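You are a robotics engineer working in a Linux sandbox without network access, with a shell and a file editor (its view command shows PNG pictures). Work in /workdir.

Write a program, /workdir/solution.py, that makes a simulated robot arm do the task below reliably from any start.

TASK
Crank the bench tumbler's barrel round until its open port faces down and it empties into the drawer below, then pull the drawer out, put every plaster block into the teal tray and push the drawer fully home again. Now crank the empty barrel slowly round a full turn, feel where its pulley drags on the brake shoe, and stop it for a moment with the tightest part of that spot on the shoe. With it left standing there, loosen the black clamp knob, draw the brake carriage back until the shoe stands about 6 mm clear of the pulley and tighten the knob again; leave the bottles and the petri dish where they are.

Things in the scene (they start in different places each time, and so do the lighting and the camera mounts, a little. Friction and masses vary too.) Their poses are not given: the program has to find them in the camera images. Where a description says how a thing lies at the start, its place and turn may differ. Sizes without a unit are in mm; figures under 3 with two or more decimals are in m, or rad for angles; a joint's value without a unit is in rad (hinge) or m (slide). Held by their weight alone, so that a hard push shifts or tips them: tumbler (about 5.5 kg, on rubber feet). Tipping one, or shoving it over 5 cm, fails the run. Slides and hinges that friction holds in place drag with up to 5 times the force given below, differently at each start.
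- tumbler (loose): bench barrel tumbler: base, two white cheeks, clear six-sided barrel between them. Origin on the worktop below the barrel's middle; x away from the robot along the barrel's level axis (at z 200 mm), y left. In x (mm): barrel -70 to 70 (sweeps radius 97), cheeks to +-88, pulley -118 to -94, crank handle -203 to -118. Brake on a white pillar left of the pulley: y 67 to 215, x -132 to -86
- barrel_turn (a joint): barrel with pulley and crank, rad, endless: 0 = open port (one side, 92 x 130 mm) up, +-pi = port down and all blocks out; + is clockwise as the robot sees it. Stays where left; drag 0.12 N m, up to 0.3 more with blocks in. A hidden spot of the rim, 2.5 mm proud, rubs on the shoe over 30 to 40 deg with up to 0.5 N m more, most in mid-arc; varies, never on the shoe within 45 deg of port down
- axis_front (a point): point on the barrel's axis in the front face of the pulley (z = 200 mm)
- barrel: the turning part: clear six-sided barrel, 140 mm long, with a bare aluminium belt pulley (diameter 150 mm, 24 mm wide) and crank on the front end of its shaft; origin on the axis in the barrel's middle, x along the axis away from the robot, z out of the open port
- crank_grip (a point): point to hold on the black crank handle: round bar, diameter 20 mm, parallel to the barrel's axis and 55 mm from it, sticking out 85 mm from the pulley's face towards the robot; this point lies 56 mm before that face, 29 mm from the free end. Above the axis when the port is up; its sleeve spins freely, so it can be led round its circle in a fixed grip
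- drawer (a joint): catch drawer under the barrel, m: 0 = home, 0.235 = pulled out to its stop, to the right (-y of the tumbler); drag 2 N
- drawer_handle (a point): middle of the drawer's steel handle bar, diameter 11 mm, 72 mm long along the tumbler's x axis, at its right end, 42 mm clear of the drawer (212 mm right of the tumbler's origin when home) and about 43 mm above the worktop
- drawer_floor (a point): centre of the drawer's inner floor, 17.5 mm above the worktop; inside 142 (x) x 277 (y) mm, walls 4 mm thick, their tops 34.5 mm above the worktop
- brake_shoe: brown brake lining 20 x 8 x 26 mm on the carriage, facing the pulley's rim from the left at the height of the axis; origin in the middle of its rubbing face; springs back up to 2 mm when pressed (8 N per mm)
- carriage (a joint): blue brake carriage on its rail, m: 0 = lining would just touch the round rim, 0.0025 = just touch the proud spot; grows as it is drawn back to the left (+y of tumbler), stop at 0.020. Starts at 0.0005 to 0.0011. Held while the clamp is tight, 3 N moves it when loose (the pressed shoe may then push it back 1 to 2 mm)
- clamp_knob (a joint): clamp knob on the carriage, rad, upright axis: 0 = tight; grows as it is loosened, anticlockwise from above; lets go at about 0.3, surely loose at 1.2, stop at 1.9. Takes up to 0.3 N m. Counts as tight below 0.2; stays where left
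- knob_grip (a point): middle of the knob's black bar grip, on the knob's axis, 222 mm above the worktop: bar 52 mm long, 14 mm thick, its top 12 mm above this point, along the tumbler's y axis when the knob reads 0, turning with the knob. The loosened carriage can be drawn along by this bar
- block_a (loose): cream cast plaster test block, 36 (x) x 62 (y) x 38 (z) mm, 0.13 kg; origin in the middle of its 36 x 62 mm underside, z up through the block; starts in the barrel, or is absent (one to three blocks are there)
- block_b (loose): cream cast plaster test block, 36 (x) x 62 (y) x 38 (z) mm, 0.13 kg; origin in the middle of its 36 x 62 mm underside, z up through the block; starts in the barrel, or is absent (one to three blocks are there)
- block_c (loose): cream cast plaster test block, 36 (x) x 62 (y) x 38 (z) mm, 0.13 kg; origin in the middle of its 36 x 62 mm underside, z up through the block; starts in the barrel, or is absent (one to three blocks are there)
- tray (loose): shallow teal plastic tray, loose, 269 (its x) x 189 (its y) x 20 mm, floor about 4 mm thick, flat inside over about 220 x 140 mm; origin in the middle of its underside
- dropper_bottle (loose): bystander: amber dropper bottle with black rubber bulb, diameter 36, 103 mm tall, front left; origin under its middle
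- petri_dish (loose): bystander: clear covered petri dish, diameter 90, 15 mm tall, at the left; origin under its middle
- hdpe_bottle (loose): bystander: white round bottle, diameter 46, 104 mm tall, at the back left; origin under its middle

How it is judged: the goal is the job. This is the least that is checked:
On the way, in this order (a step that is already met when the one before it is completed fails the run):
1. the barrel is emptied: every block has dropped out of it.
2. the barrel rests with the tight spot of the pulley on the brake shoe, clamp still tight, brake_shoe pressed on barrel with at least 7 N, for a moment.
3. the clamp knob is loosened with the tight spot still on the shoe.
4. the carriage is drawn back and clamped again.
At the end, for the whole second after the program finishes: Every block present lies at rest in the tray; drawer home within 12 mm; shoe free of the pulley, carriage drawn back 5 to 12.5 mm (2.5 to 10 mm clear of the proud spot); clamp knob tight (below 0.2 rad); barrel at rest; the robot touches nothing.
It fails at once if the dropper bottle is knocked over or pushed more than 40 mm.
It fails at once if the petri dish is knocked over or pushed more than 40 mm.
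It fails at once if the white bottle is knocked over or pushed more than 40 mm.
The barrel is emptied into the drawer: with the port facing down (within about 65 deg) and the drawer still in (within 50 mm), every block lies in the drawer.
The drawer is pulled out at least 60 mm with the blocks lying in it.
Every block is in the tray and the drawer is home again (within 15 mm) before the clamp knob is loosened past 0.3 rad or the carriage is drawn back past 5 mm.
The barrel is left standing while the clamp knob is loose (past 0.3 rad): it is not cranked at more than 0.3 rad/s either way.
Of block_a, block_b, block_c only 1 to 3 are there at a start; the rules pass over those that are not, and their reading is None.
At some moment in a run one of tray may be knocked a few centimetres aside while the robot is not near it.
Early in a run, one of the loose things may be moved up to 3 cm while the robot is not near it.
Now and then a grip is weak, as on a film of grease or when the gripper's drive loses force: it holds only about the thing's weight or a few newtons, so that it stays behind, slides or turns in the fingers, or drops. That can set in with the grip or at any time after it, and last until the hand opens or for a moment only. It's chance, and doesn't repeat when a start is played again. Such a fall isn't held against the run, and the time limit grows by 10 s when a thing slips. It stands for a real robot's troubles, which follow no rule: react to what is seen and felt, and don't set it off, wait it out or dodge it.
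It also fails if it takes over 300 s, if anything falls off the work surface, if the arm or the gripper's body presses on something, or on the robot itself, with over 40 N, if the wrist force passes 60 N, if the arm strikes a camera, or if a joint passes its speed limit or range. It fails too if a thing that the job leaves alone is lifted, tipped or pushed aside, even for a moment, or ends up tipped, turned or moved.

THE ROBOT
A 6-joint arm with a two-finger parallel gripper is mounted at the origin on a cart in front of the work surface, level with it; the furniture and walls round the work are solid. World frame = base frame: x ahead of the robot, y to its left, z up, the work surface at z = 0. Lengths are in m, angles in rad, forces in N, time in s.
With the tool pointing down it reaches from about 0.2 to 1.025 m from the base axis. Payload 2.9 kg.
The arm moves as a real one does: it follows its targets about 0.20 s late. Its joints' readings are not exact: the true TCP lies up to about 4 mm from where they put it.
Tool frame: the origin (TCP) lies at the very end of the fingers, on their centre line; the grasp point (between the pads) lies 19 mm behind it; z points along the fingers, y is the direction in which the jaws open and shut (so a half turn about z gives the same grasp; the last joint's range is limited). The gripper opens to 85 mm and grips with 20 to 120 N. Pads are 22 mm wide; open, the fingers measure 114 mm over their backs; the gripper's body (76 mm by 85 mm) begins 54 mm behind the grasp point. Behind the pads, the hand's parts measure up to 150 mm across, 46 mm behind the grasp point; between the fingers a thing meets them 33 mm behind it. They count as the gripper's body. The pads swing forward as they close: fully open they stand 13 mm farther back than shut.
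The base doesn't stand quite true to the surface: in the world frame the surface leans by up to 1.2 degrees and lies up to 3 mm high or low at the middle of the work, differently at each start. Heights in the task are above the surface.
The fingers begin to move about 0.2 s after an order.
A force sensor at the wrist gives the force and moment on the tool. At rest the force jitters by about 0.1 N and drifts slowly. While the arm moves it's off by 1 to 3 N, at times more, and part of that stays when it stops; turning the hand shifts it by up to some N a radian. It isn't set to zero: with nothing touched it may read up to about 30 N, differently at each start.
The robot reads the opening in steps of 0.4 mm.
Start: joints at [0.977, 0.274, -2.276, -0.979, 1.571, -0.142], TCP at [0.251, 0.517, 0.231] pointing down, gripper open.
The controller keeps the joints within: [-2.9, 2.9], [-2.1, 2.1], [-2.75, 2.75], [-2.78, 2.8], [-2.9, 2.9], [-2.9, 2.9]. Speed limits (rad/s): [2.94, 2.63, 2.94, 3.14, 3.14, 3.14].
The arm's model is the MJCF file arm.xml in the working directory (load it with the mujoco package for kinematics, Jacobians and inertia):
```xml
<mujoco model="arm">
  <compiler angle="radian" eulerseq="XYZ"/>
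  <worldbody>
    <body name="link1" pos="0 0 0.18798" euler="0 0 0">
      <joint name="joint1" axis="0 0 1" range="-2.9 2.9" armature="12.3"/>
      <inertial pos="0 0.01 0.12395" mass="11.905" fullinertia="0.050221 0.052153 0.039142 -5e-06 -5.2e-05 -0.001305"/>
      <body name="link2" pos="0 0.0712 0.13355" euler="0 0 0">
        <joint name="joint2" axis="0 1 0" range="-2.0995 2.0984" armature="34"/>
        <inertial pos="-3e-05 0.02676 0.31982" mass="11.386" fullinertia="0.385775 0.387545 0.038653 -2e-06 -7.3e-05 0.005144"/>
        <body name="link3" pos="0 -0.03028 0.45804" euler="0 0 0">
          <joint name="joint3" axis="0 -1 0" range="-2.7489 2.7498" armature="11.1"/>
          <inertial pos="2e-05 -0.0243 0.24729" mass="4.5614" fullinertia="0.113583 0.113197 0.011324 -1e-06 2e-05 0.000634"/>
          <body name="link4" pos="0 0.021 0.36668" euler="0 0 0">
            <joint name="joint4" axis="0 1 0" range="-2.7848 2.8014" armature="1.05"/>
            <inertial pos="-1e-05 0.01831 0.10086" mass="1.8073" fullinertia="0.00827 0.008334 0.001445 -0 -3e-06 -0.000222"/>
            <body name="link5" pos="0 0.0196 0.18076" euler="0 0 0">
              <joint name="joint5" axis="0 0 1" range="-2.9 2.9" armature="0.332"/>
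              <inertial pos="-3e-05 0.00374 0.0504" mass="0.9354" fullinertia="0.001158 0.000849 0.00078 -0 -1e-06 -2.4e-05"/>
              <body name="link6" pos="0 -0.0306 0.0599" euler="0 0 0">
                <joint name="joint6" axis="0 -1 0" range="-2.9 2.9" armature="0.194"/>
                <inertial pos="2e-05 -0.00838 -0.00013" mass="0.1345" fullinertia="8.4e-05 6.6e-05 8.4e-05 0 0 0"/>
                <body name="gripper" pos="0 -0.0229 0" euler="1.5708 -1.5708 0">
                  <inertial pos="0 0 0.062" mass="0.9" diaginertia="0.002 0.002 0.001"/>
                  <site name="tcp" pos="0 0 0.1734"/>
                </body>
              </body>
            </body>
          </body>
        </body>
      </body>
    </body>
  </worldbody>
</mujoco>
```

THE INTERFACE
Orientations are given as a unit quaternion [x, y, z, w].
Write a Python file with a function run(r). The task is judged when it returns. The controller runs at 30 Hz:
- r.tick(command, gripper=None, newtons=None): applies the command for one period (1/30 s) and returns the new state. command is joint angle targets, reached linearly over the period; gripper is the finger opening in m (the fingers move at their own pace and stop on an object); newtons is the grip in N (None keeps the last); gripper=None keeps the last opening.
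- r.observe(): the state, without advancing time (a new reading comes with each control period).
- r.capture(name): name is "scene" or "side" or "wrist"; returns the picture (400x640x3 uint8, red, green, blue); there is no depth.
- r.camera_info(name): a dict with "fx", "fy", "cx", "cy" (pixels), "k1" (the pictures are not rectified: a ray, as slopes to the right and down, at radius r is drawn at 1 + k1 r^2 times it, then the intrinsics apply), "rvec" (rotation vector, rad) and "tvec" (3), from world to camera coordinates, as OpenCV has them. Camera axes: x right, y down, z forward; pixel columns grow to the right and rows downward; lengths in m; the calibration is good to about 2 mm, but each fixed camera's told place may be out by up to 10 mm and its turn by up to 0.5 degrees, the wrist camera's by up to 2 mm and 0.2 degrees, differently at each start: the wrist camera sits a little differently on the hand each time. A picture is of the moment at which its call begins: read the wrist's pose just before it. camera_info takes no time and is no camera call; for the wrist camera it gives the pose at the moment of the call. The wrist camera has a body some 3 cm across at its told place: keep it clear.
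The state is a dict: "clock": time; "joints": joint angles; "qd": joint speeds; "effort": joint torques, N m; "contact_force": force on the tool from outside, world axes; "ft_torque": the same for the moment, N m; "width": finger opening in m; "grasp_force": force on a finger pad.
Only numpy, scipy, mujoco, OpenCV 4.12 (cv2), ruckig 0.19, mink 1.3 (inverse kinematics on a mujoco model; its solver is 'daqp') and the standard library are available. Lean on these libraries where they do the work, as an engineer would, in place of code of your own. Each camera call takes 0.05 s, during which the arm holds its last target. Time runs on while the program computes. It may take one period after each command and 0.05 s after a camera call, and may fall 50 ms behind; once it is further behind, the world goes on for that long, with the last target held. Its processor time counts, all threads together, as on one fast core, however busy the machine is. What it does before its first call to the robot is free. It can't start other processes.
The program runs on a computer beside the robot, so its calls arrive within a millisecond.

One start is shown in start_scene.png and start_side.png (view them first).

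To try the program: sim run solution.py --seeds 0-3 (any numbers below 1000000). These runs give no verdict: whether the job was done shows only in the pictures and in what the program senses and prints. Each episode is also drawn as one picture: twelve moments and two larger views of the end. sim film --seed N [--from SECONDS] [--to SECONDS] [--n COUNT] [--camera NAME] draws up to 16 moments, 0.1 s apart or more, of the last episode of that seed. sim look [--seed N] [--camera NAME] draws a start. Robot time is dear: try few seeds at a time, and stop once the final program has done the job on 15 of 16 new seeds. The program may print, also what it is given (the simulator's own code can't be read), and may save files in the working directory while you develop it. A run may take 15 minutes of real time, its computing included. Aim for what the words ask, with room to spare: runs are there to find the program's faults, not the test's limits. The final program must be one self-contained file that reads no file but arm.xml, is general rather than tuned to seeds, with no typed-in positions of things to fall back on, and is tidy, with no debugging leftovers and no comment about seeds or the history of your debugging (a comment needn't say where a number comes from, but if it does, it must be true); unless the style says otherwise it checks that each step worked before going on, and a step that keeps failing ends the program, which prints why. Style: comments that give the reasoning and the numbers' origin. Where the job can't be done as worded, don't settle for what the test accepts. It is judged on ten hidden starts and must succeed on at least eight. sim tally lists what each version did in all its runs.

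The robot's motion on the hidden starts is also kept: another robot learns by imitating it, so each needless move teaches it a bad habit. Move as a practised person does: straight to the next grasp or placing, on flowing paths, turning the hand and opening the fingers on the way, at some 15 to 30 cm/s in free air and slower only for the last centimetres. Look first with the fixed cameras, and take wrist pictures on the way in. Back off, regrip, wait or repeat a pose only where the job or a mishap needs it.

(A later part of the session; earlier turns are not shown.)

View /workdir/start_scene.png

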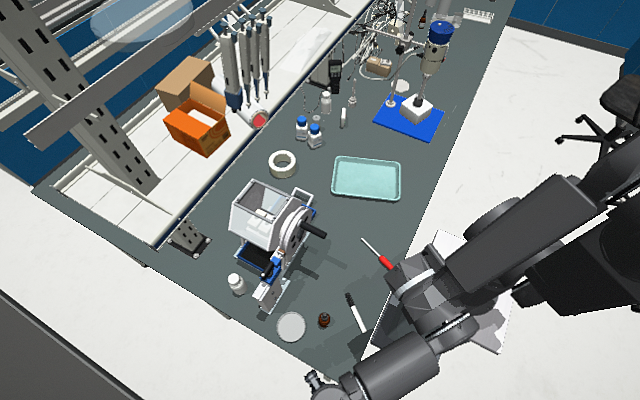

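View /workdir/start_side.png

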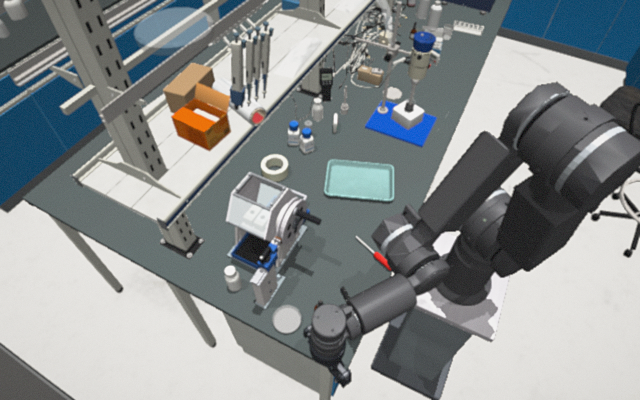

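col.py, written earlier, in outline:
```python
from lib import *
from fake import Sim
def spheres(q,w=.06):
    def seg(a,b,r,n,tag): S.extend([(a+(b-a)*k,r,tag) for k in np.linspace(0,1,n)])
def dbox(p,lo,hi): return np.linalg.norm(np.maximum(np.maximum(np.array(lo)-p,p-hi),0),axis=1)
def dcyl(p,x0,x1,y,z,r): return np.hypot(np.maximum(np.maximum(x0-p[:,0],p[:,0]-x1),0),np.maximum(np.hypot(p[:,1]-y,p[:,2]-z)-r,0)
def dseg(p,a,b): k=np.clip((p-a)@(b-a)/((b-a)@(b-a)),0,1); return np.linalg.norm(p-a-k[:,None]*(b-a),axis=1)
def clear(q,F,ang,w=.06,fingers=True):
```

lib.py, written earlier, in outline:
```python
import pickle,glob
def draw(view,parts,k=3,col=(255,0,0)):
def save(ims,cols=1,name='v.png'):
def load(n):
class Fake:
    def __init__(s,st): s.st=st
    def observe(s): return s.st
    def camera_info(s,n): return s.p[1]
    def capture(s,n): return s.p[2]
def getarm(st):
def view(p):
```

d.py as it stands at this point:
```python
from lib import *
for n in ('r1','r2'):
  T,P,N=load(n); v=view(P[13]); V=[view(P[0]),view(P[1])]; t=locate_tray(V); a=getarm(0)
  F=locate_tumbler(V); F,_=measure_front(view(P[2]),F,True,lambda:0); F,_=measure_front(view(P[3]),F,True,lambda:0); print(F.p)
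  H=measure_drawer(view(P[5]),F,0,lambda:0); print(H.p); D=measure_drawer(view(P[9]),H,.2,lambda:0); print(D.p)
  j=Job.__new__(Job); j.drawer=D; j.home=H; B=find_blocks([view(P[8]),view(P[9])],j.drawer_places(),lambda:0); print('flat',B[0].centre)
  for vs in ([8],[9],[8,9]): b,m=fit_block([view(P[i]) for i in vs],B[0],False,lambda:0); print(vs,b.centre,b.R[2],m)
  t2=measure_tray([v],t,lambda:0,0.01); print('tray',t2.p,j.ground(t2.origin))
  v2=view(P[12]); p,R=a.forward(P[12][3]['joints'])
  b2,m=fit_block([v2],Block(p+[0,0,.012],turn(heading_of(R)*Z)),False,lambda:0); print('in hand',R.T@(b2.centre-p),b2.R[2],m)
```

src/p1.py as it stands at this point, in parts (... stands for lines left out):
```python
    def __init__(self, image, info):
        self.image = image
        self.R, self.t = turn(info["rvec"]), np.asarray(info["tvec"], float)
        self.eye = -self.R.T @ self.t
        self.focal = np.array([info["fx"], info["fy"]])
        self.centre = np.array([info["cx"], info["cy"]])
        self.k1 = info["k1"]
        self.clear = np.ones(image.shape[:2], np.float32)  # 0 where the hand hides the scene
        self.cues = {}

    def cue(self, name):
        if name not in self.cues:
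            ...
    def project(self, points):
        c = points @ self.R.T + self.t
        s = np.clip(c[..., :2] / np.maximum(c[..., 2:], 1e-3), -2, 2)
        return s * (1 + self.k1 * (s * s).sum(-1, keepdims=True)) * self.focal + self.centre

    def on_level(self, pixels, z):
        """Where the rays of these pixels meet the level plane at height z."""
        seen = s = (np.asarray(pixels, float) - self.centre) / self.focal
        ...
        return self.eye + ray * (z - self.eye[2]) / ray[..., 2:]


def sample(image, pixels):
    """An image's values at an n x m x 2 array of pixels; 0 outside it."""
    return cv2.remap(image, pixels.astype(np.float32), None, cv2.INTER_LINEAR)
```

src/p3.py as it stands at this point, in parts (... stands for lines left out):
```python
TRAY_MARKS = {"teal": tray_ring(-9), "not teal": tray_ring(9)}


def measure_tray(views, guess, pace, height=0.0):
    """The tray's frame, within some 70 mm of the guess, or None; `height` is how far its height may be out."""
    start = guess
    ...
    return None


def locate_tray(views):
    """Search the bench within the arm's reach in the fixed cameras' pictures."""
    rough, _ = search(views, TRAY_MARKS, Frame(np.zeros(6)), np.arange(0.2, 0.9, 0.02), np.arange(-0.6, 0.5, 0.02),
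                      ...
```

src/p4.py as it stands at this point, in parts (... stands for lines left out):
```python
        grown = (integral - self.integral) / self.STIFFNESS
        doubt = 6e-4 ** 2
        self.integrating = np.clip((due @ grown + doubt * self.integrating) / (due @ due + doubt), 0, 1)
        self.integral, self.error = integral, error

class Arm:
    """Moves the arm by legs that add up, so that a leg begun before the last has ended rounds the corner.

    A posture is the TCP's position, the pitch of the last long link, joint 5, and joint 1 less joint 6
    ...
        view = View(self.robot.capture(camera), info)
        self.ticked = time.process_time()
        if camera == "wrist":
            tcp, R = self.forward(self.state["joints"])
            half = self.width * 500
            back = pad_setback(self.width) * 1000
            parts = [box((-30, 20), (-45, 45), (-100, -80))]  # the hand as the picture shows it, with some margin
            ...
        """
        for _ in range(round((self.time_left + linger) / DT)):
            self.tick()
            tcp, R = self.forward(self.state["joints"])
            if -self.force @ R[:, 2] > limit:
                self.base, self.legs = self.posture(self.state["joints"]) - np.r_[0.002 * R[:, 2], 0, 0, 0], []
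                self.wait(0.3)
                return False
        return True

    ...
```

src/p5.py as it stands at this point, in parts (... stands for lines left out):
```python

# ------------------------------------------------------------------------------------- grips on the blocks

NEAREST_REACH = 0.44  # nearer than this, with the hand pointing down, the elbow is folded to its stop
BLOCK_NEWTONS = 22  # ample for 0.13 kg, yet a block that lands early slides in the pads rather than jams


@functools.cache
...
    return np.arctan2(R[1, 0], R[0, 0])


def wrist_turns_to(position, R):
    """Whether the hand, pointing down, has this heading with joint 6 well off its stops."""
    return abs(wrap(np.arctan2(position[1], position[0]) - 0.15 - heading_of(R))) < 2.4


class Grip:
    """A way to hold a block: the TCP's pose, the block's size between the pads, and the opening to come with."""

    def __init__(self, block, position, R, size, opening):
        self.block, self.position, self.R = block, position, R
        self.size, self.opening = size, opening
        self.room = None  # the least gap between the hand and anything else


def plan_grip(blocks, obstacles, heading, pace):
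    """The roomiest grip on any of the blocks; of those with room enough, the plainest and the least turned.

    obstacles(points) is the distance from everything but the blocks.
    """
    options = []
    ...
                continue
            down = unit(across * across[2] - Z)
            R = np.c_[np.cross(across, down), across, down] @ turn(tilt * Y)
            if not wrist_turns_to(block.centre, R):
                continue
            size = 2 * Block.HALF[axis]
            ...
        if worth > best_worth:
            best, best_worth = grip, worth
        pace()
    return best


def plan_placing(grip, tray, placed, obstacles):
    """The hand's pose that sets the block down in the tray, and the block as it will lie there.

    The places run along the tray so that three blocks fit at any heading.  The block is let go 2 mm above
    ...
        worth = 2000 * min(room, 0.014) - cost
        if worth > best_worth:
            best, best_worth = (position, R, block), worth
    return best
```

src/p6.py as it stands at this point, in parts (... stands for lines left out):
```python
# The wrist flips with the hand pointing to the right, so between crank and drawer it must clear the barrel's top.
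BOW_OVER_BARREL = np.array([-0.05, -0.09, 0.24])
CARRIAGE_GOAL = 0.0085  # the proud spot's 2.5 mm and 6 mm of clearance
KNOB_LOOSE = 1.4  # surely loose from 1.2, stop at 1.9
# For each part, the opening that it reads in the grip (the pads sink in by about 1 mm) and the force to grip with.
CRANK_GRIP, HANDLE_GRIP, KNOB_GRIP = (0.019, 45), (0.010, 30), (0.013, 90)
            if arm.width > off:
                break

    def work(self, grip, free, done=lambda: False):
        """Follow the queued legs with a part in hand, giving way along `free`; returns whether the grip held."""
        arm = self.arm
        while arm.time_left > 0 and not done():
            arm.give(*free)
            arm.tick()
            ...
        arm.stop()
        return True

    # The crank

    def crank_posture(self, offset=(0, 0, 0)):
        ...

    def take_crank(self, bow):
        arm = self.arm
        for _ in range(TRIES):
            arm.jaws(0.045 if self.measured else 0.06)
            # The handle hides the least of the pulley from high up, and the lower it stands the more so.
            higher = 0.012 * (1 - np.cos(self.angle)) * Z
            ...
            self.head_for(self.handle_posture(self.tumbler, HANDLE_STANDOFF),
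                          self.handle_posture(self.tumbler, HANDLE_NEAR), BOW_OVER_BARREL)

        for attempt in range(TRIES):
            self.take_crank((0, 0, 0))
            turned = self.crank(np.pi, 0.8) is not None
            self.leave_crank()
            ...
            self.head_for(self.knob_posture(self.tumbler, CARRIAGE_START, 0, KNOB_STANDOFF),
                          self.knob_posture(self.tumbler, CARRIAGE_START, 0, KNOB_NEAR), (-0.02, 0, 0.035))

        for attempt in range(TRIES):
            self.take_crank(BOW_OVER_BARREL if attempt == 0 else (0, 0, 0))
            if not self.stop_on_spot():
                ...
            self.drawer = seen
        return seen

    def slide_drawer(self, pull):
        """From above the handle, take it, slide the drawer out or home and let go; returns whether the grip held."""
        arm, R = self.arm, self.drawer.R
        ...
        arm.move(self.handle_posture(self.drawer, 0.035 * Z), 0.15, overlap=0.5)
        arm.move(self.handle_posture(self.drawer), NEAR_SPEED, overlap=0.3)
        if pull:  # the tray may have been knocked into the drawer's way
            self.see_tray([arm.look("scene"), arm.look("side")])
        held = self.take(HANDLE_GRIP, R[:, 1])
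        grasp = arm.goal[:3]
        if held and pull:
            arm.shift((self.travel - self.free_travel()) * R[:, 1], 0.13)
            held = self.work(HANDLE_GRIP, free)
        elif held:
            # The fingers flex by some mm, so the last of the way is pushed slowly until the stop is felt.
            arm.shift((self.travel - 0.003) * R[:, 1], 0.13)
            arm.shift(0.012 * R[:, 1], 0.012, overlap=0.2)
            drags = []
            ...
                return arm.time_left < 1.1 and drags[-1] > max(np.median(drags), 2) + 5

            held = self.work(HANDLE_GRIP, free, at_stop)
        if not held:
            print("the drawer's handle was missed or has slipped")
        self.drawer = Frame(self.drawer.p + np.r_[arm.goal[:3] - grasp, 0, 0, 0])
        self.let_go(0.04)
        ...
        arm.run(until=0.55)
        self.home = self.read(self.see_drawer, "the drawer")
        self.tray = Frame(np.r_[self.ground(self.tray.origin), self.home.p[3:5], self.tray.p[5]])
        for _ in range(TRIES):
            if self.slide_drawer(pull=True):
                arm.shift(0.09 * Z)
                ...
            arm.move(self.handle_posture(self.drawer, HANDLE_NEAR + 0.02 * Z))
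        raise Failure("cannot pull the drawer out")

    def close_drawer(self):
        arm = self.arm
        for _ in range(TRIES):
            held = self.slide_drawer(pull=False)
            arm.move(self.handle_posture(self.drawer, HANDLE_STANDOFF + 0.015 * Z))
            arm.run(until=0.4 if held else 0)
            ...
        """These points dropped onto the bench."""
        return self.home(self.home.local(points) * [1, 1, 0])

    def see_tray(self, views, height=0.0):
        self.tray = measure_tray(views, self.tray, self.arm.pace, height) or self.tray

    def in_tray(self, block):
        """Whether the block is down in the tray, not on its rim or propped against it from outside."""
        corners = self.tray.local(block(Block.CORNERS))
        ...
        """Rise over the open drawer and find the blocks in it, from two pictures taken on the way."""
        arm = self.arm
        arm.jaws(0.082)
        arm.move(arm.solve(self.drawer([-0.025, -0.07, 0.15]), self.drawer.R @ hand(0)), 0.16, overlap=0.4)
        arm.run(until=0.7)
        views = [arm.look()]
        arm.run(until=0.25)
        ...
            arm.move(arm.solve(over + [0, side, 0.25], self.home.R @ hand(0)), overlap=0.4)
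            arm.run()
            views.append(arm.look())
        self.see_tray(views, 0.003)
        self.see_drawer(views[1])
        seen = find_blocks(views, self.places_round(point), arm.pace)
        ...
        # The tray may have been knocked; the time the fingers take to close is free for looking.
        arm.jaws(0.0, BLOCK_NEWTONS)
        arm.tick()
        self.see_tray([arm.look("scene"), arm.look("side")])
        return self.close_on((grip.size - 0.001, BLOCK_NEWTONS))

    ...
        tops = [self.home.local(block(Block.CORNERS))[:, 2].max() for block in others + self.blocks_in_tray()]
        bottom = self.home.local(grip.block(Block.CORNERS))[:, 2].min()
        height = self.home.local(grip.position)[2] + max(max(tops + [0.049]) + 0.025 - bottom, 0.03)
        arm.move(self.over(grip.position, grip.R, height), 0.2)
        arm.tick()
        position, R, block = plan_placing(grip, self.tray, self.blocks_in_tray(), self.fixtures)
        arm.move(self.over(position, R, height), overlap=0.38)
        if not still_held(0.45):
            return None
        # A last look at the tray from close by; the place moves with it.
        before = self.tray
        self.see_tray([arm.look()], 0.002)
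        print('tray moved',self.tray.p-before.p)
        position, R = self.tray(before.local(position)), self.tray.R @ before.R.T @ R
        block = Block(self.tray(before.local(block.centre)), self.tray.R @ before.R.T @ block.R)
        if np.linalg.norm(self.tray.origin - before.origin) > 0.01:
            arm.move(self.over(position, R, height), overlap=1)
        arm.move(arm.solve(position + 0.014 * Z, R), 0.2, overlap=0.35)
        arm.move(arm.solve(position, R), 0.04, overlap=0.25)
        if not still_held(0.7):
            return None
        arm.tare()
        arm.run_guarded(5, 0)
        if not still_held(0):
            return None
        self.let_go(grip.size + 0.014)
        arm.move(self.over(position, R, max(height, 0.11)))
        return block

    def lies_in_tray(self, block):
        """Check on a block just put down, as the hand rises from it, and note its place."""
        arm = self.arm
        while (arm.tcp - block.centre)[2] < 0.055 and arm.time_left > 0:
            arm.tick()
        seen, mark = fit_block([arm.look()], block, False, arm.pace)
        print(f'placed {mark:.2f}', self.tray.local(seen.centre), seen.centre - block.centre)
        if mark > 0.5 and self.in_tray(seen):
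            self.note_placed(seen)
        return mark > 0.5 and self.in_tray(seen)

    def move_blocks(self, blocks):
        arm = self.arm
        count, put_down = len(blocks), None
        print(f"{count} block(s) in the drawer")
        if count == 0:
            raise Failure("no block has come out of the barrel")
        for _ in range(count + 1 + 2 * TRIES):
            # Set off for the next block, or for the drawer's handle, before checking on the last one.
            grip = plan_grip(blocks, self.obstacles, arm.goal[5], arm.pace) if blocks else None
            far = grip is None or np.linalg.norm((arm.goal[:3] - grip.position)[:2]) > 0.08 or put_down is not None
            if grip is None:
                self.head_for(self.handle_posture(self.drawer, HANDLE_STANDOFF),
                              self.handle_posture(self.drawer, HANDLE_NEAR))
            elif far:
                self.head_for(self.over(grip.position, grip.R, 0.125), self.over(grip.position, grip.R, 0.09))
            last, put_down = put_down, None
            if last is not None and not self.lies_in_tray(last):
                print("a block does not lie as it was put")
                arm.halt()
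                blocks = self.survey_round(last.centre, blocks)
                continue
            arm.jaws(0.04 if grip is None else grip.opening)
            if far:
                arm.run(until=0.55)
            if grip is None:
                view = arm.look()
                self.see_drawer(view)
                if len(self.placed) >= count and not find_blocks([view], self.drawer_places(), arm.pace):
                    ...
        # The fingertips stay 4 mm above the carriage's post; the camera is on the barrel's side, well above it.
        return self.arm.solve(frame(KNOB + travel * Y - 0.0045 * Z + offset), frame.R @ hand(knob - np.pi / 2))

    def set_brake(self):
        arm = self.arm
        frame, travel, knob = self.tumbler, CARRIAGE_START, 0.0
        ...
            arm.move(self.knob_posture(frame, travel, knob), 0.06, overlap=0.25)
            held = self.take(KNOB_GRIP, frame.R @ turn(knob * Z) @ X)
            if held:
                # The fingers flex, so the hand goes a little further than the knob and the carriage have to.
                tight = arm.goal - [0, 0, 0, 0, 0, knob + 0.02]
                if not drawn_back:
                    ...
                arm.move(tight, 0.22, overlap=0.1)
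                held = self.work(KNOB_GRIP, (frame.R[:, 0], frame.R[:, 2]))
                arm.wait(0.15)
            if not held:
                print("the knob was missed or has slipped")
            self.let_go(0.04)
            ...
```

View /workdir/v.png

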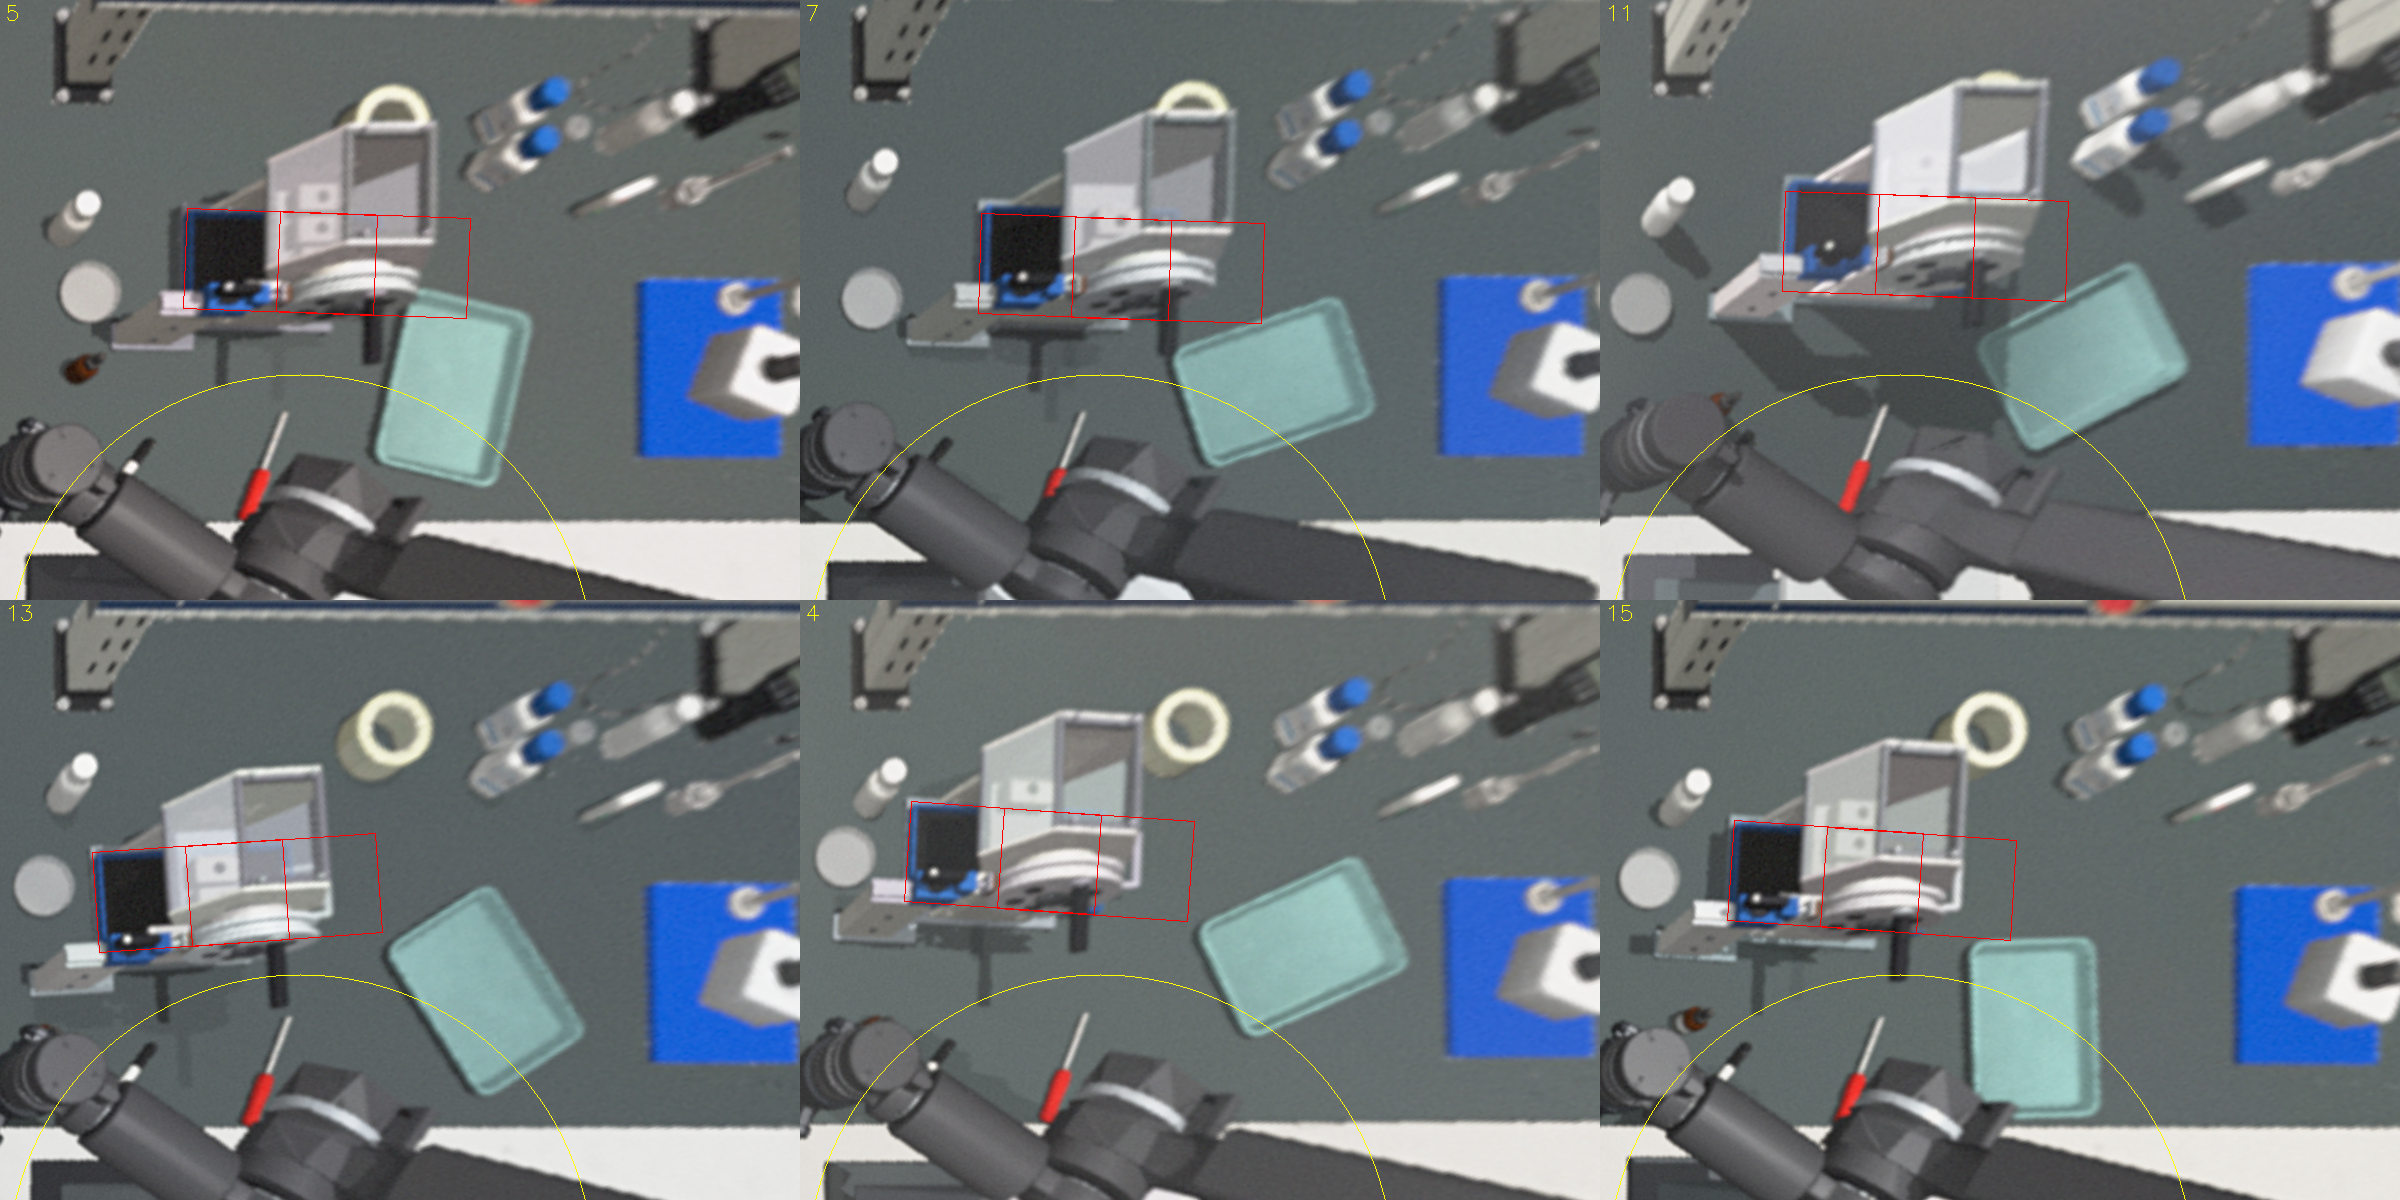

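```bash
cd /workdir && cat > f.py <<'E'
from col import *
for tilt in (0,.1,.2,.3,-.2):
  o=[]
  for z in (.015,.05,.09,.13,.25):
    for r in np.arange(.55,.2,-.005):
        try:
            c=A.solve(np.array([r,0,z]),turn(tilt*Y)@hand(0)); q=A.joints(c,np.array([0,.4,-1.8,0,0,0]))
        except Failure: break
        if np.any(np.abs(q)>JOINT_RANGES-.04): break
        last=(round(r,3),clear(q,Frame([2,2,0,0,0,0]),0)[0] if z>.04 else 0,q.round(1)[1:4].tolist())
    o.append(last)
  print(tilt,o)
E
python3 f.py | sed 's/np.float64//g'
```

```text
0 [((0.43), 0, [1.1, -2.7, -2.2]), ((0.445), 0.048, [0.9, -2.7, -2.0]), ((0.45), 0.088, [0.7, -2.7, -1.8]), ((0.445), 0.096, [0.5, -2.7, -1.6]), ((0.375), 0.099, [-0.2, -2.7, -0.9])]
0.1 [((0.415), 0, [1.0, -2.7, -2.0]), ((0.425), 0.048, [0.8, -2.7, -1.8]), ((0.425), 0.088, [0.6, -2.7, -1.6]), ((0.415), 0.099, [0.4, -2.7, -1.4]), ((0.315), 0.085, [-0.4, -2.7, -0.6])]
0.2 [((0.395), 0, [0.9, -2.7, -1.8]), ((0.4), 0.048, [0.7, -2.7, -1.6]), ((0.395), 0.088, [0.5, -2.7, -1.4]), ((0.385), 0.104, [0.3, -2.7, -1.2]), ((0.23), 0.066, [-0.8, -2.7, -0.2])]
0.3 [((0.37), 0, [0.8, -2.7, -1.6]), ((0.37), 0.048, [0.6, -2.7, -1.4]), ((0.365), 0.088, [0.4, -2.7, -1.2]), ((0.345), 0.1, [0.2, -2.7, -1.0]), ((0.205), 0.078, [-0.8, -2.7, -0.0])]
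-0.2 [((0.44), 0, [1.4, -2.7, -2.7]), ((0.465), 0.03, [1.2, -2.7, -2.5]), ((0.48), 0.069, [1.0, -2.7, -2.3]), ((0.49), 0.083, [0.8, -2.7, -2.1]), ((0.46), 0.099, [0.1, -2.7, -1.5])]
```

```bash
cd /workdir && python3 - <<'E'
import re
def sub(f,a,b):
    s=open(f).read(); assert s.count(a)==1,(f,a,s.count(a)); open(f,'w').write(s.replace(a,b))
def between(f,a,b,new):
    s=open(f).read(); i=s.index(a); j=s.index(b,i) if b else len(s); open(f,'w').write(s[:i]+new+s[j:])

between('src/p1.py','    def on_level(','def sample(','\n')
s=open('src/p1.py').read().replace('self.centre\n\n\n\ndef sample','self.centre\n\n\ndef sample'); 
s=s.replace("        self.eye = -self.R.T @ self.t\n",""); open('src/p1.py','w').write(s)

between('src/p3.py','def measure_tray(','def locate_tray(','''def measure_tray(views, guess, pace, height=0.0, wide=True):
    """The tray's frame, or None; `height` is how far the guess's height may be out.

    If it is not close to the guess, a wide search covers a knock or a push by the drawer.
    """
    start = guess
    while True:
        p, met = fit_outlines(views, lambda p: [("teal", Frame(p)(TRAY_RIM))], start.p,
                              [0.01, 0.01, height, 0, 0, 0.05], (20, 12, 7, 4, 2), pace)
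        inside = Frame(p)(np.array([tray_ring(-9)]) / 1000)
        teal = sum(np.sum(sample(view.cue("teal") * view.clear, view.project(inside)) > 18) for view in views)
        if met[0] > 0.45 and teal >= 4:
            return Frame(p)
        if not wide or start is not guess:
            return None
        near = np.arange(-0.08, 0.081, 0.01)
        start, _ = search(views, TRAY_MARKS, guess, near, near, np.radians(np.arange(-42, 43, 7)), 2)
        pace()


''')

sub('src/p4.py','''                self.base, self.legs = self.posture(self.state["joints"]) - np.r_[0.002 * R[:, 2], 0, 0, 0], []
                self.wait(0.3)
''','''                self.base, self.legs = self.posture(self.state["joints"]) - np.r_[0.001 * R[:, 2], 0, 0, 0], []
''')
sub('src/p4.py','''            tcp, R = self.forward(self.state["joints"])
            if -self.force''','''            R = self.forward(self.state["joints"])[1]
            if -self.force''')
sub('src/p4.py','''        self.integral, self.error = integral, error

class Arm''','''        self.integral, self.error = integral, error


class Arm''')
sub('src/p4.py','''        self.cues = {}''' if False else '''            tcp, R = self.forward(self.state["joints"])
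            half = self.width * 500''','''            view.hand = tcp, R = self.forward(self.state["joints"])
            half = self.width * 500''')
sub('src/p1.py','''        self.cues = {}
''','''        self.hand = None  # for a wrist picture, the TCP's position and orientation
        self.cues = {}
''')

sub('src/p5.py','''NEAREST_REACH = 0.44  # nearer than this, with the hand pointing down, the elbow is folded to its stop
BLOCK_NEWTONS = 22  # ample for 0.13 kg, yet a block that lands early slides in the pads rather than jams
''','''NEAREST_REACH = 0.455  # any nearer, with the hand pointing down, the elbow is folded to its stop
BLOCK_NEWTONS = 22  # ample for 0.13 kg, and light, so that a block that lands hard can slide in the pads
''')
between('src/p5.py','def wrist_turns_to(','class Grip:','''def reach_to_spare(position, R):
    """How far such poses lie outside the arm's inner limit; negative too where joint 6 nears its stops.

    By the arm's model the limit draws in by 0.26 m for each radian that the fingers lean towards the base.
    """
    radius = np.hypot(position[..., 0], position[..., 1])
    lean = -position[..., :2] @ R[:2, 2] / radius
    twist = np.abs(wrap(np.arctan2(position[..., 1], position[..., 0]) - 0.15 - heading_of(R)))
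    return np.minimum(radius - NEAREST_REACH + 0.26 * lean, 2.4 - twist)


''')
sub('src/p5.py','''        self.room = None  # the least gap between the hand and anything else
''','''        self.room = None  # the least gap between the hand and anything else

    @property
    def held(self):
        """The block in the tool's frame."""
        return Block(self.R.T @ (self.block.centre - self.position), self.R.T @ self.block.R)
''')
sub('src/p5.py','if not wrist_turns_to(block.centre, R):','if reach_to_spare(block.centre, R) < 0:')
sub('src/p5.py','''        pace()
    return best


def plan_placing''','''        pace()
    if best is None or best.room < -0.004:
        raise Failure("the fingers cannot get at a block")
    return best


def measure_held(view, held, pace):
    """How a block sits in the fingers, where a weak grip may have let it slide or turn; None if it is not seen."""
    tcp, R = view.hand
    best, best_mark = None, 0.4
    for swing, slide in itertools.product((0, 0.3, -0.3), (0, 0.009, 0.018)):
        guess = Block(tcp + R @ (held.centre + slide * Z), R @ turn(swing * Y) @ held.R)
        block, mark = fit_block([view], guess, False, pace)
        if mark > best_mark:
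            best, best_mark = Block(R.T @ (block.centre - tcp), R.T @ block.R), mark
        if best_mark > 0.7:
            break
    return best


def levelling(block_R, up):
    """The least turn that lays a block on one of its faces."""
    face = max((s * axis for axis in block_R.T for s in (1, -1)), key=lambda normal: normal @ up)
    return Rotation.align_vectors([up], [face])[0].as_matrix()


def plan_placing''')
between('src/p5.py','def plan_placing(',None,'''def plan_placing(grip, tray, placed, obstacles, pace):
    """The spot on the tray's floor for the block in hand, and the hand's orientation there.

    Near the arm's inner limit the farthest free spot is taken, which leaves room for the next block.
    Only if none is in reach does the hand lean, and set the block down on an edge.
    """
    held, up = grip.held, tray.R[:, 2]
    level = levelling(grip.block.R, up) @ grip.R
    spots = tray(list(itertools.product(np.linspace(-0.084, 0.084, 15), np.linspace(-0.048, 0.048, 9), [TRAY_FLOOR_Z])))
    outline = np.array(list(itertools.product((-1, 0, 1), (-1, -0.5, 0, 0.5, 1), (-1, 1)))) * Block.HALF
    body = np.vstack([hand_points(grip.size + 0.014) - held.centre, outline @ held.R.T])
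    best, best_worth = None, -np.inf
    for lean, swing in itertools.product((0, 0.15, 0.3), np.radians([0, 20, -20, 45, -45, 70, -70, 90, -90])):
        # As for the grips, costs are in mm, and only so much room and reach is of worth.
        cost = 100 * lean + 8 * abs(swing)
        if -cost <= best_worth:
            continue
        R = turn(lean * unit(np.cross(Z, tray.origin))) @ turn(swing * up) @ level
        centres = spots + np.abs(up @ R @ held.R) @ Block.HALF * up
        positions, points = centres - R @ held.centre, centres[:, None] + body @ R.T
        margin = (TRAY_FLAT - np.abs(tray.local(points[:, -len(outline):])[..., :2])).min(axis=(1, 2))
        room = np.min([obstacles(points)] + [other.distance(points) for other in placed], axis=(0, 2))
        spare = reach_to_spare(positions, R)
        way = np.linalg.norm(positions - grip.position, axis=1)
        worth = (1000 * np.minimum(margin - 0.015, 0) + 2000 * np.minimum(room - 0.014, 0) - 30 * (way - way.min())
                 + 200 * np.minimum(spare - 0.06, 0) - cost)
        worth[(spare < 0.005) | (margin < -0.003) | (room < 0.003)] = -np.inf
        if worth.max() > best_worth:
            best, best_worth = (spots[worth.argmax()], R), worth.max()
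        pace()
    if best is None:
        raise Failure("there is no free place in the tray within reach")
    return best
''')

f='src/p6.py'
sub(f,'''KNOB_LOOSE = 1.4''','''# The blocks land some 50 mm towards the drawer's handle, and an open hand needs them 185 mm from the barrel's axis.
LEAST_PULL, CLEAR_OF_BARREL = 0.15, 0.185
KNOB_LOOSE = 1.4''')
between(f,'    def work(','    # The crank','''    def work(self, grip, free, done=lambda: False):
        """Follow the queued legs with a part in hand, giving way along `free`; returns whether the grip held."""
        arm = self.arm
        while arm.time_left > 0 and not done():
            arm.give(*free)
            arm.tick()
            if not self.holds(grip) or np.linalg.norm(arm.force) > 40:
                arm.stop()
                return False
        arm.stop()
        return True

''')
between(f,'    def slide_drawer(','    def close_drawer(','''    def slide_drawer(self, at_least=None):
        """From above the handle, take it, slide the drawer and let go; returns whether the grip held.

        The drawer goes out by at least so much, or else home.
        """
        arm, R = self.arm, self.drawer.R
        free = R[:, 0], R[:, 2]
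        arm.jaws(0.04)
        arm.move(self.handle_posture(self.drawer, 0.035 * Z), 0.12, overlap=0.5)
        arm.move(self.handle_posture(self.drawer), NEAR_SPEED, overlap=0.3)
        held = self.take(HANDLE_GRIP, R[:, 1])
        grasp = arm.goal[:3]
        if held and at_least:
            travel = min(max(self.free_travel(), at_least), DRAWER_TRAVEL - 0.008)
            arm.shift((self.travel - travel) * R[:, 1], 0.13)
            held = self.work(HANDLE_GRIP, free)
        elif held:
            # The fingers flex by some mm, so the last of the way is pushed slowly until the stop is felt.
            arm.shift((self.travel - 0.003) * R[:, 1], 0.13)
            arm.shift(0.012 * R[:, 1], 0.012, overlap=0.2)
            drags = []

            def at_stop():
                drags.append(-arm.force @ R[:, 1])
                return arm.time_left < 1.1 and drags[-1] > max(np.median(drags), 2) + 5

            held = self.work(HANDLE_GRIP, free, at_stop)
        if not held:
            print("the drawer's handle was missed or has slipped")
        self.drawer = Frame(self.drawer.p + np.r_[arm.goal[:3] - grasp, 0, 0, 0])
        self.let_go(0.04)
        return held

    def free_travel(self):
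        """How far the drawer can come out and stay 10 mm from the tray."""
        rim = self.tray(TRAY_RIM)
        rim = rim[cv2.convexHull(rim[:, :2].astype(np.float32), returnPoints=False)[:, 0]]
        rim = self.home.local(np.linspace(rim, np.roll(rim, 1, axis=0), 30).reshape(-1, 3))
        return (-0.177 - rim[np.abs(rim[:, 0]) < 0.085, 1]).min(initial=1)

    def open_drawer(self):
        """Pull the drawer out, pushing the tray along only as far as the blocks need it; returns the blocks."""
        arm = self.arm
        self.home = self.drawer = self.tumbler
        self.tray = Frame(np.r_[self.ground(self.tray.origin), self.home.p[3:5], self.tray.p[5]])
        arm.run(until=1.6)
        self.glance_at_tray()
        arm.run(until=0.55)
        self.home = self.read(self.see_drawer, "the drawer")
        self.tray = Frame(np.r_[self.ground(self.tray.origin), self.tray.p[3:]])
        needed = LEAST_PULL
        for _ in range(TRIES):
            if self.slide_drawer(at_least=needed):
                arm.shift(0.09 * Z)
                blocks = self.survey_drawer()
                innermost = max([self.drawer.local(block.centre)[1] for block in blocks], default=1)
                needed = min(max(innermost + CLEAR_OF_BARREL + 0.01, LEAST_PULL), DRAWER_TRAVEL - 0.008)
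                if self.travel > needed - 0.012:
                    return blocks
                print("the drawer has to come further out")
            else:
                arm.shift(0.09 * Z)
            arm.jaws(0.04)
            arm.move(self.handle_posture(self.drawer, HANDLE_STANDOFF), overlap=0.4)
            arm.run()
            self.read(self.see_drawer, "the drawer")
            arm.move(self.handle_posture(self.drawer, HANDLE_NEAR + 0.02 * Z))
        raise Failure("cannot pull the drawer out")

''')
sub(f,'self.slide_drawer(pull=False)','self.slide_drawer()')
between(f,'    def see_tray(','    def in_tray(','''    def see_tray(self, views, wide=False):
        """Refine the tray's frame by wrist pictures; returns whether they show it."""
        seen = measure_tray(views, self.tray, self.arm.pace, 0.002, wide)
        self.tray = seen or self.tray
        return seen is not None

    def glance_at_tray(self):
        """See with the fixed cameras whether the tray has been moved; a change within their error is ignored."""
        seen = measure_tray([self.arm.look("scene"), self.arm.look("side")], self.tray, self.arm.pace)
        if seen is not None and np.linalg.norm(seen(TRAY_RIM) - self.tray(TRAY_RIM), axis=1).max() > 0.022:
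            print("the tray has moved")
            self.tray = seen

''')
sub(f,'''        arm.move(arm.solve(self.drawer([-0.025, -0.07, 0.15]), self.drawer.R @ hand(0)), 0.16, overlap=0.4)
''','''        above = self.drawer([-0.025, min(-0.07, self.travel - 0.22), 0.15])
        arm.move(arm.solve(above, self.drawer.R @ hand(0)), 0.16, overlap=0.4)
''')
sub(f,'self.see_tray(views, 0.003)','self.see_tray(views, wide=True)')
sub(f,'''        self.see_tray([arm.look("scene"), arm.look("side")])
        return self.close_on''','''        self.glance_at_tray()
        return self.close_on''')
between(f,'        arm.move(self.over(grip.position, grip.R, height), 0.2)','    def move_blocks(','''        arm.move(self.over(grip.position, grip.R, height), 0.2)
        held, up = grip.held, self.tray.R[:, 2]

        def landing():
            """The hand's position when the block, as it sits in the fingers, touches down on the spot."""
            return spot + np.abs(up @ R @ held.R) @ Block.HALF * up - R @ held.centre

        for _ in range(TRIES):
            spot, R = plan_placing(grip, self.tray, self.blocks_in_tray(), self.fixtures, arm.pace)
            arm.move(self.over(landing(), R, height), overlap=0.38)
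            arm.move(arm.solve(landing() + 0.032 * Z, R), 0.12, overlap=0.35)
            if not still_held(0.25):
                return None
            # A last look from close by, at the tray and at the block in the fingers.
            view, before = arm.look(), self.tray
            if not self.see_tray([view], wide=True):
                print("the tray is not where it was")
                arm.move(self.over(landing(), R, 0.2))
                arm.run()
                self.glance_at_tray()
                self.read(lambda view: self.see_tray([view], wide=True) or None, "the tray")
                continue
            moved = self.tray(before.local(spot)) - spot
            print('tray moved',self.tray.p-before.p)
            if np.linalg.norm(moved) < 0.02 and abs(self.tray.p[5] - before.p[5]) < 0.12:
                spot = spot + moved
                break
            arm.shift(max(height - self.home.local(arm.goal[:3])[2], 0) * Z, overlap=0.2)
        else:
            raise Failure("cannot bring a block over the tray")
        seen = measure_held(view, held, arm.pace)
        print('held',seen and (seen.centre-held.centre,cv2.Rodrigues(seen.R@held.R.T)[0].ravel()))
        if seen is None or np.linalg.norm(seen(Block.CORNERS) - held(Block.CORNERS), axis=1).max() > 0.005:
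            print("the block has shifted in the fingers")
            held = seen or Block(held.centre + 0.015 * Z, held.R)
        # The floor is hard and its height is known to a few mm: 15 mm/s keeps the touch to about 20 N.
        arm.move(arm.solve(landing() + 0.008 * Z, R), 0.07, overlap=0.3)
        arm.move(arm.solve(landing() - (0.005 if seen else 0.02) * Z, R), 0.015, overlap=0.18)
        if not still_held(arm.time_left - 0.25):
            return None
        arm.tare()
        arm.run_guarded(5, 0.1)
        if not still_held(0):
            return None
        self.let_go(grip.size + 0.014)
        arm.move(self.over(landing(), R, max(height, 0.11)))
        lie = levelling(R @ held.R, up) @ R @ held.R
        return Block(spot + np.abs(up @ lie) @ Block.HALF * up, lie)

    def lies_in_tray(self, block):
        """Check on a block just put down, as the hand rises from it, and note its place."""
        arm = self.arm
        while (arm.tcp - block.centre)[2] < 0.055 and arm.time_left > 0:
            arm.tick()
        view = arm.look()
        seen, mark = fit_block([view], block, False, arm.pace)
        self.see_tray([view])
        print(f'placed {mark:.2f}', self.tray.local(seen.centre), seen.centre - block.centre)
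        if mark > 0.5 and self.in_tray(seen):
            self.note_placed(seen)
        return mark > 0.5 and self.in_tray(seen)

''')
between(f,'''            if held:
                # The fingers flex''','''            if not held:
                print("the knob''','''            if held:
                held = self.work_knob(frame, knob, 0 if drawn_back else CARRIAGE_GOAL - travel)
''')
sub(f,'    def set_brake(self):','''    def work_knob(self, frame, knob, pull):
        """With the knob in hand: if there is a pull to make, loosen and pull; then tighten. Returns whether it held."""
        arm, back = self.arm, frame.R[:, 1]
        drawn = arm.tcp + pull * back
        tight = arm.goal + np.r_[pull * back, 0, 0, -knob - 0.02]  # a little past the stop, for the fingers' flex
        if pull:
            arm.move(arm.goal + [0, 0, 0, 0, 0, KNOB_LOOSE - knob], 0.22)
            arm.move(arm.goal + np.r_[pull * back, 0, 0, 0], 0.018, overlap=0.15)
        pulled = arm.now + arm.time_left + 0.2
        arm.move(tight, 0.22, overlap=0.1)

        def keep_up():
            """The carriage's drag holds the arm back by up to 2 mm; make that up before the clamp bites."""
            if pull and arm.now > pulled and arm.time_left > 0.35:
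                arm.base[:3] += 0.08 * ((drawn - arm.tcp) @ back) * back

        held = self.work(KNOB_GRIP, (frame.R[:, 0], frame.R[:, 2]), keep_up)
        arm.wait(0.15)
        return held

    def set_brake(self):''')
sub(f,'''    def work(self, grip, free, done=lambda: False):
        """Follow the queued legs with a part in hand, giving way along `free`; returns whether the grip held."""
        arm = self.arm
        while arm.time_left > 0 and not done():''','''    def work(self, grip, free, watch=lambda: False):
        """Follow the queued legs with a part in hand, giving way along `free`; returns whether the grip held.

        watch is called every period and ends the move by returning True.
        """
        arm = self.arm
        while arm.time_left > 0 and not watch():''')
sub(f,'''        for attempt in range(TRIES):
            self.take_crank((0, 0, 0))''','''        for _ in range(TRIES):
            self.take_crank((0, 0, 0))''')
E
cat > d.py <<'E'
from lib import *
for n in ('r1','r2'):
  T,P,N=load(n); V=[view(P[0]),view(P[1])]; t=locate_tray(V); print(t.p)
  for i,p in enumerate(P):
    if p[0]=='side': vs=[view(P[i-1]),view(p)]
    elif p[0]=='wrist': vs=[view(p)]
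    else: continue
    t0=time.process_time(); r=measure_tray(vs,t,lambda:0,.002*(len(vs)==1),True); print(i,p[0],r and r.p-t.p,round(time.process_time()-t0,3))
  v=view(P[12])
  for dz in (0,-.008,-.016):
   for sw in (0,.3,-.5):
    t0=time.process_time(); h=measure_held(v,Block(np.array([0,0,{'r1':-.003,'r2':-.012}[n]+dz]),turn(sw*Y)@np.diag([1.,-1,-1])),lambda:0); print(dz,sw,h and (h.centre,h.R[2]),round(time.process_time()-t0,3))
# placing
rng=np.random.default_rng(0)
for r in (.36,.39,.41,.45,.52):
  out=[]
  for yaw in np.arange(0,3.14,.4):
    tray=Frame([r*np.cos(-.5),r*np.sin(-.5),0,0,0,yaw]); placed=[]; o=[]
    for k in range(3):
        b=Block(np.array([.6,-.1,.036]),np.eye(3)); g=Grip(b,b.centre-.012*Z,hand(0),.062,.082); t0=time.process_time()
        try: spot,R=plan_placing(g,tray,placed,lambda p:np.ones(p.shape[:-1]),lambda:0)
        except Failure: o.append('X'); continue
        lie=levelling(R@g.held.R,Z)@R@g.held.R; placed.append(Block(spot+.019*Z,lie)); o.append('%d/%.1f'%(np.degrees(heading_of(R)),np.arccos(min(1,-R[2,2]))))
    out.append(' '.join(o))
  print(r,out,round(time.process_time()-t0,3))
E
python3 d.py
```

```text
[ 0.4625 -0.2322  0.      0.      0.      2.9037]
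1 side [0.0025 0.004  0.     0.     0.     0.0506] 0.014
2 wrist [-0.006   0.0011 -0.0003  0.      0.      0.0408] 0.009
3 wrist [-0.0056 -0.0001 -0.0002  0.      0.      0.0464] 0.008
4 wrist [-0.0055 -0.0009 -0.0002  0.      0.      0.0488] 0.008
5 wrist [-0.0034  0.0017 -0.      0.      0.      0.0432] 0.009
7 side None 0.085
8 wrist None 0.042
9 wrist [-0.0065 -0.0073  0.0002  0.      0.     -0.0318] 0.011
11 side None 0.076
12 wrist [-0.0061 -0.0082  0.0001  0.      0.     -0.034 ] 0.011
13 wrist [-0.0056 -0.0082  0.0024  0.      0.     -0.0382] 0.01
14 wrist None 0.039
15 wrist None 0.038
16 wrist [-0.0095 -0.0106  0.      0.      0.     -0.0335] 0.01
17 wrist None 0.039
18 wrist None 0.038
19 wrist None 0.038
0 0 (array([-0.0037,  0.0002, -0.0024]), array([ 0.0081, -0.0048, -1.    ])) 0.018
0 0.3 (array([-0.0037,  0.0002, -0.0024]), array([ 0.0078, -0.0047, -1.    ])) 0.012
0 -0.5 (array([-0.0036,  0.0003, -0.0025]), array([ 0.0086, -0.0014, -1.    ])) 0.05
-0.008 0 (array([-0.0036,  0.0001, -0.0025]), array([ 0.0094, -0.0085, -0.9999])) 0.012
-0.008 0.3 (array([-0.0037,  0.0002, -0.0025]), array([ 0.0084, -0.0052, -1.    ])) 0.012
-0.008 -0.5 (array([-0.0036,  0.0002, -0.0025]), array([ 0.0095, -0.0088, -0.9999])) 0.049
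-0.016 0 (array([-0.0036,  0.0002, -0.0026]), array([ 0.009 , -0.0042, -1.    ])) 0.023
-0.016 0.3 (array([-0.0037,  0.0001, -0.0024]), array([ 0.0081, -0.0073, -0.9999])) 0.024
-0.016 -0.5 (array([-0.0035, -0.0001, -0.0028]), array([ 0.0116, -0.0161, -0.9998])) 0.047
[ 0.3828 -0.2974  0.      0.      0.      0.0148]
1 side [0.0002 0.0003 0.     0.     0.     0.0041] 0.013
2 wrist None 0.037
3 wrist None 0.039
4 wrist None 0.038
5 wrist None 0.037
7 side None 0.06
8 wrist None 0.037
9 wrist None 0.04
11 side None 0.117
12 wrist None 0.052
13 wrist [-0.0113 -0.022  -0.0038  0.      0.      0.003 ] 0.01
14 wrist None 0.075
15 wrist None 0.063
16 wrist None 0.037
17 wrist None 0.035
18 wrist None 0.035
19 wrist None 0.035
0 0 (array([-0.0008,  0.0009, -0.012 ]), array([ 0.0385,  0.0018, -0.9993])) 0.017
0 0.3 (array([-0.0008,  0.001 , -0.012 ]), array([ 0.0385,  0.003 , -0.9993])) 0.012
0 -0.5 (array([-0.0007,  0.001 , -0.0122]), array([ 0.0402,  0.0082, -0.9992])) 0.046
-0.008 0 (array([-0.0008,  0.001 , -0.0119]), array([ 0.0384,  0.0041, -0.9993])) 0.024
-0.008 0.3 (array([-0.0028,  0.0014, -0.0075]), array([ 0.0136, -0.023 , -0.9996])) 0.024
-0.008 -0.5 (array([-0.002 , -0.0009, -0.0092]), array([ 0.0252, -0.102 , -0.9945])) 0.012
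-0.016 0 (array([-0.0007,  0.001 , -0.0123]), array([ 0.0406,  0.0064, -0.9992])) 0.024
-0.016 0.3 (array([-0.0027,  0.0014, -0.0076]), array([ 0.0152, -0.0273, -0.9995])) 0.024
-0.016 -0.5 (array([-0.0026,  0.001 , -0.0079]), array([ 0.0178, -0.036 , -0.9992])) 0.012
0.36 ['0/0.2 1/0.3 88/0.3', '20/0.2 21/0.3 X', '1/0.3 -45/0.3 X', '1/0.3 -19/0.3 69/0.3', '0/0.2 1/0.3 1/0.3', '20/0.2 21/0.3 X', '0/0.2 1/0.3 X', '-19/0.2 69/0.2 -19/0.3'] 0.115
0.39 ['0/0.0 1/0.3 89/0.2', '20/0.0 20/0.2 21/0.3', '-19/0.2 1/0.3 45/0.3', '0/0.2 1/0.3 69/0.3', '0/0.0 0/0.2 1/0.3', '20/0.0 0/0.2 -71/0.3', '-45/0.0 45/0.2 -45/0.3', '-20/0.0 1/0.3 69/0.2'] 0.107
0.41 ['0/0.0 0/0.2 89/0.2', '20/0.0 0/0.2 1/0.3', '-45/0.0 -19/0.2 -45/0.3', '0/0.2 0/0.2 1/0.3', '0/0.0 0/0.2 0/0.2', '0/0.0 0/0.2 1/0.3', '0/0.0 0/0.2 88/0.3', '0/0.0 1/0.3 70/0.0'] 0.098
0.45 ['0/0.0 0/0.0 0/0.2', '0/0.0 20/0.0 0/0.2', '0/0.0 0/0.0 0/0.2', '-20/0.0 0/0.0 0/0.2', '0/0.0 0/0.0 0/0.0', '0/0.0 0/0.0 0/0.2', '0/0.0 0/0.0 89/0.2', '0/0.0 0/0.0 70/0.0'] 0.085
0.52 ['0/0.0 0/0.0 0/0.0', '0/0.0 0/0.0 0/0.0', '0/0.0 0/0.0 0/0.0', '0/0.0 0/0.0 -20/0.0', '0/0.0 0/0.0 0/0.0', '0/0.0 0/0.0 0/0.0', '0/0.0 0/0.0 0/0.0', '0/0.0 0/0.0 0/0.0'] 0.033
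```

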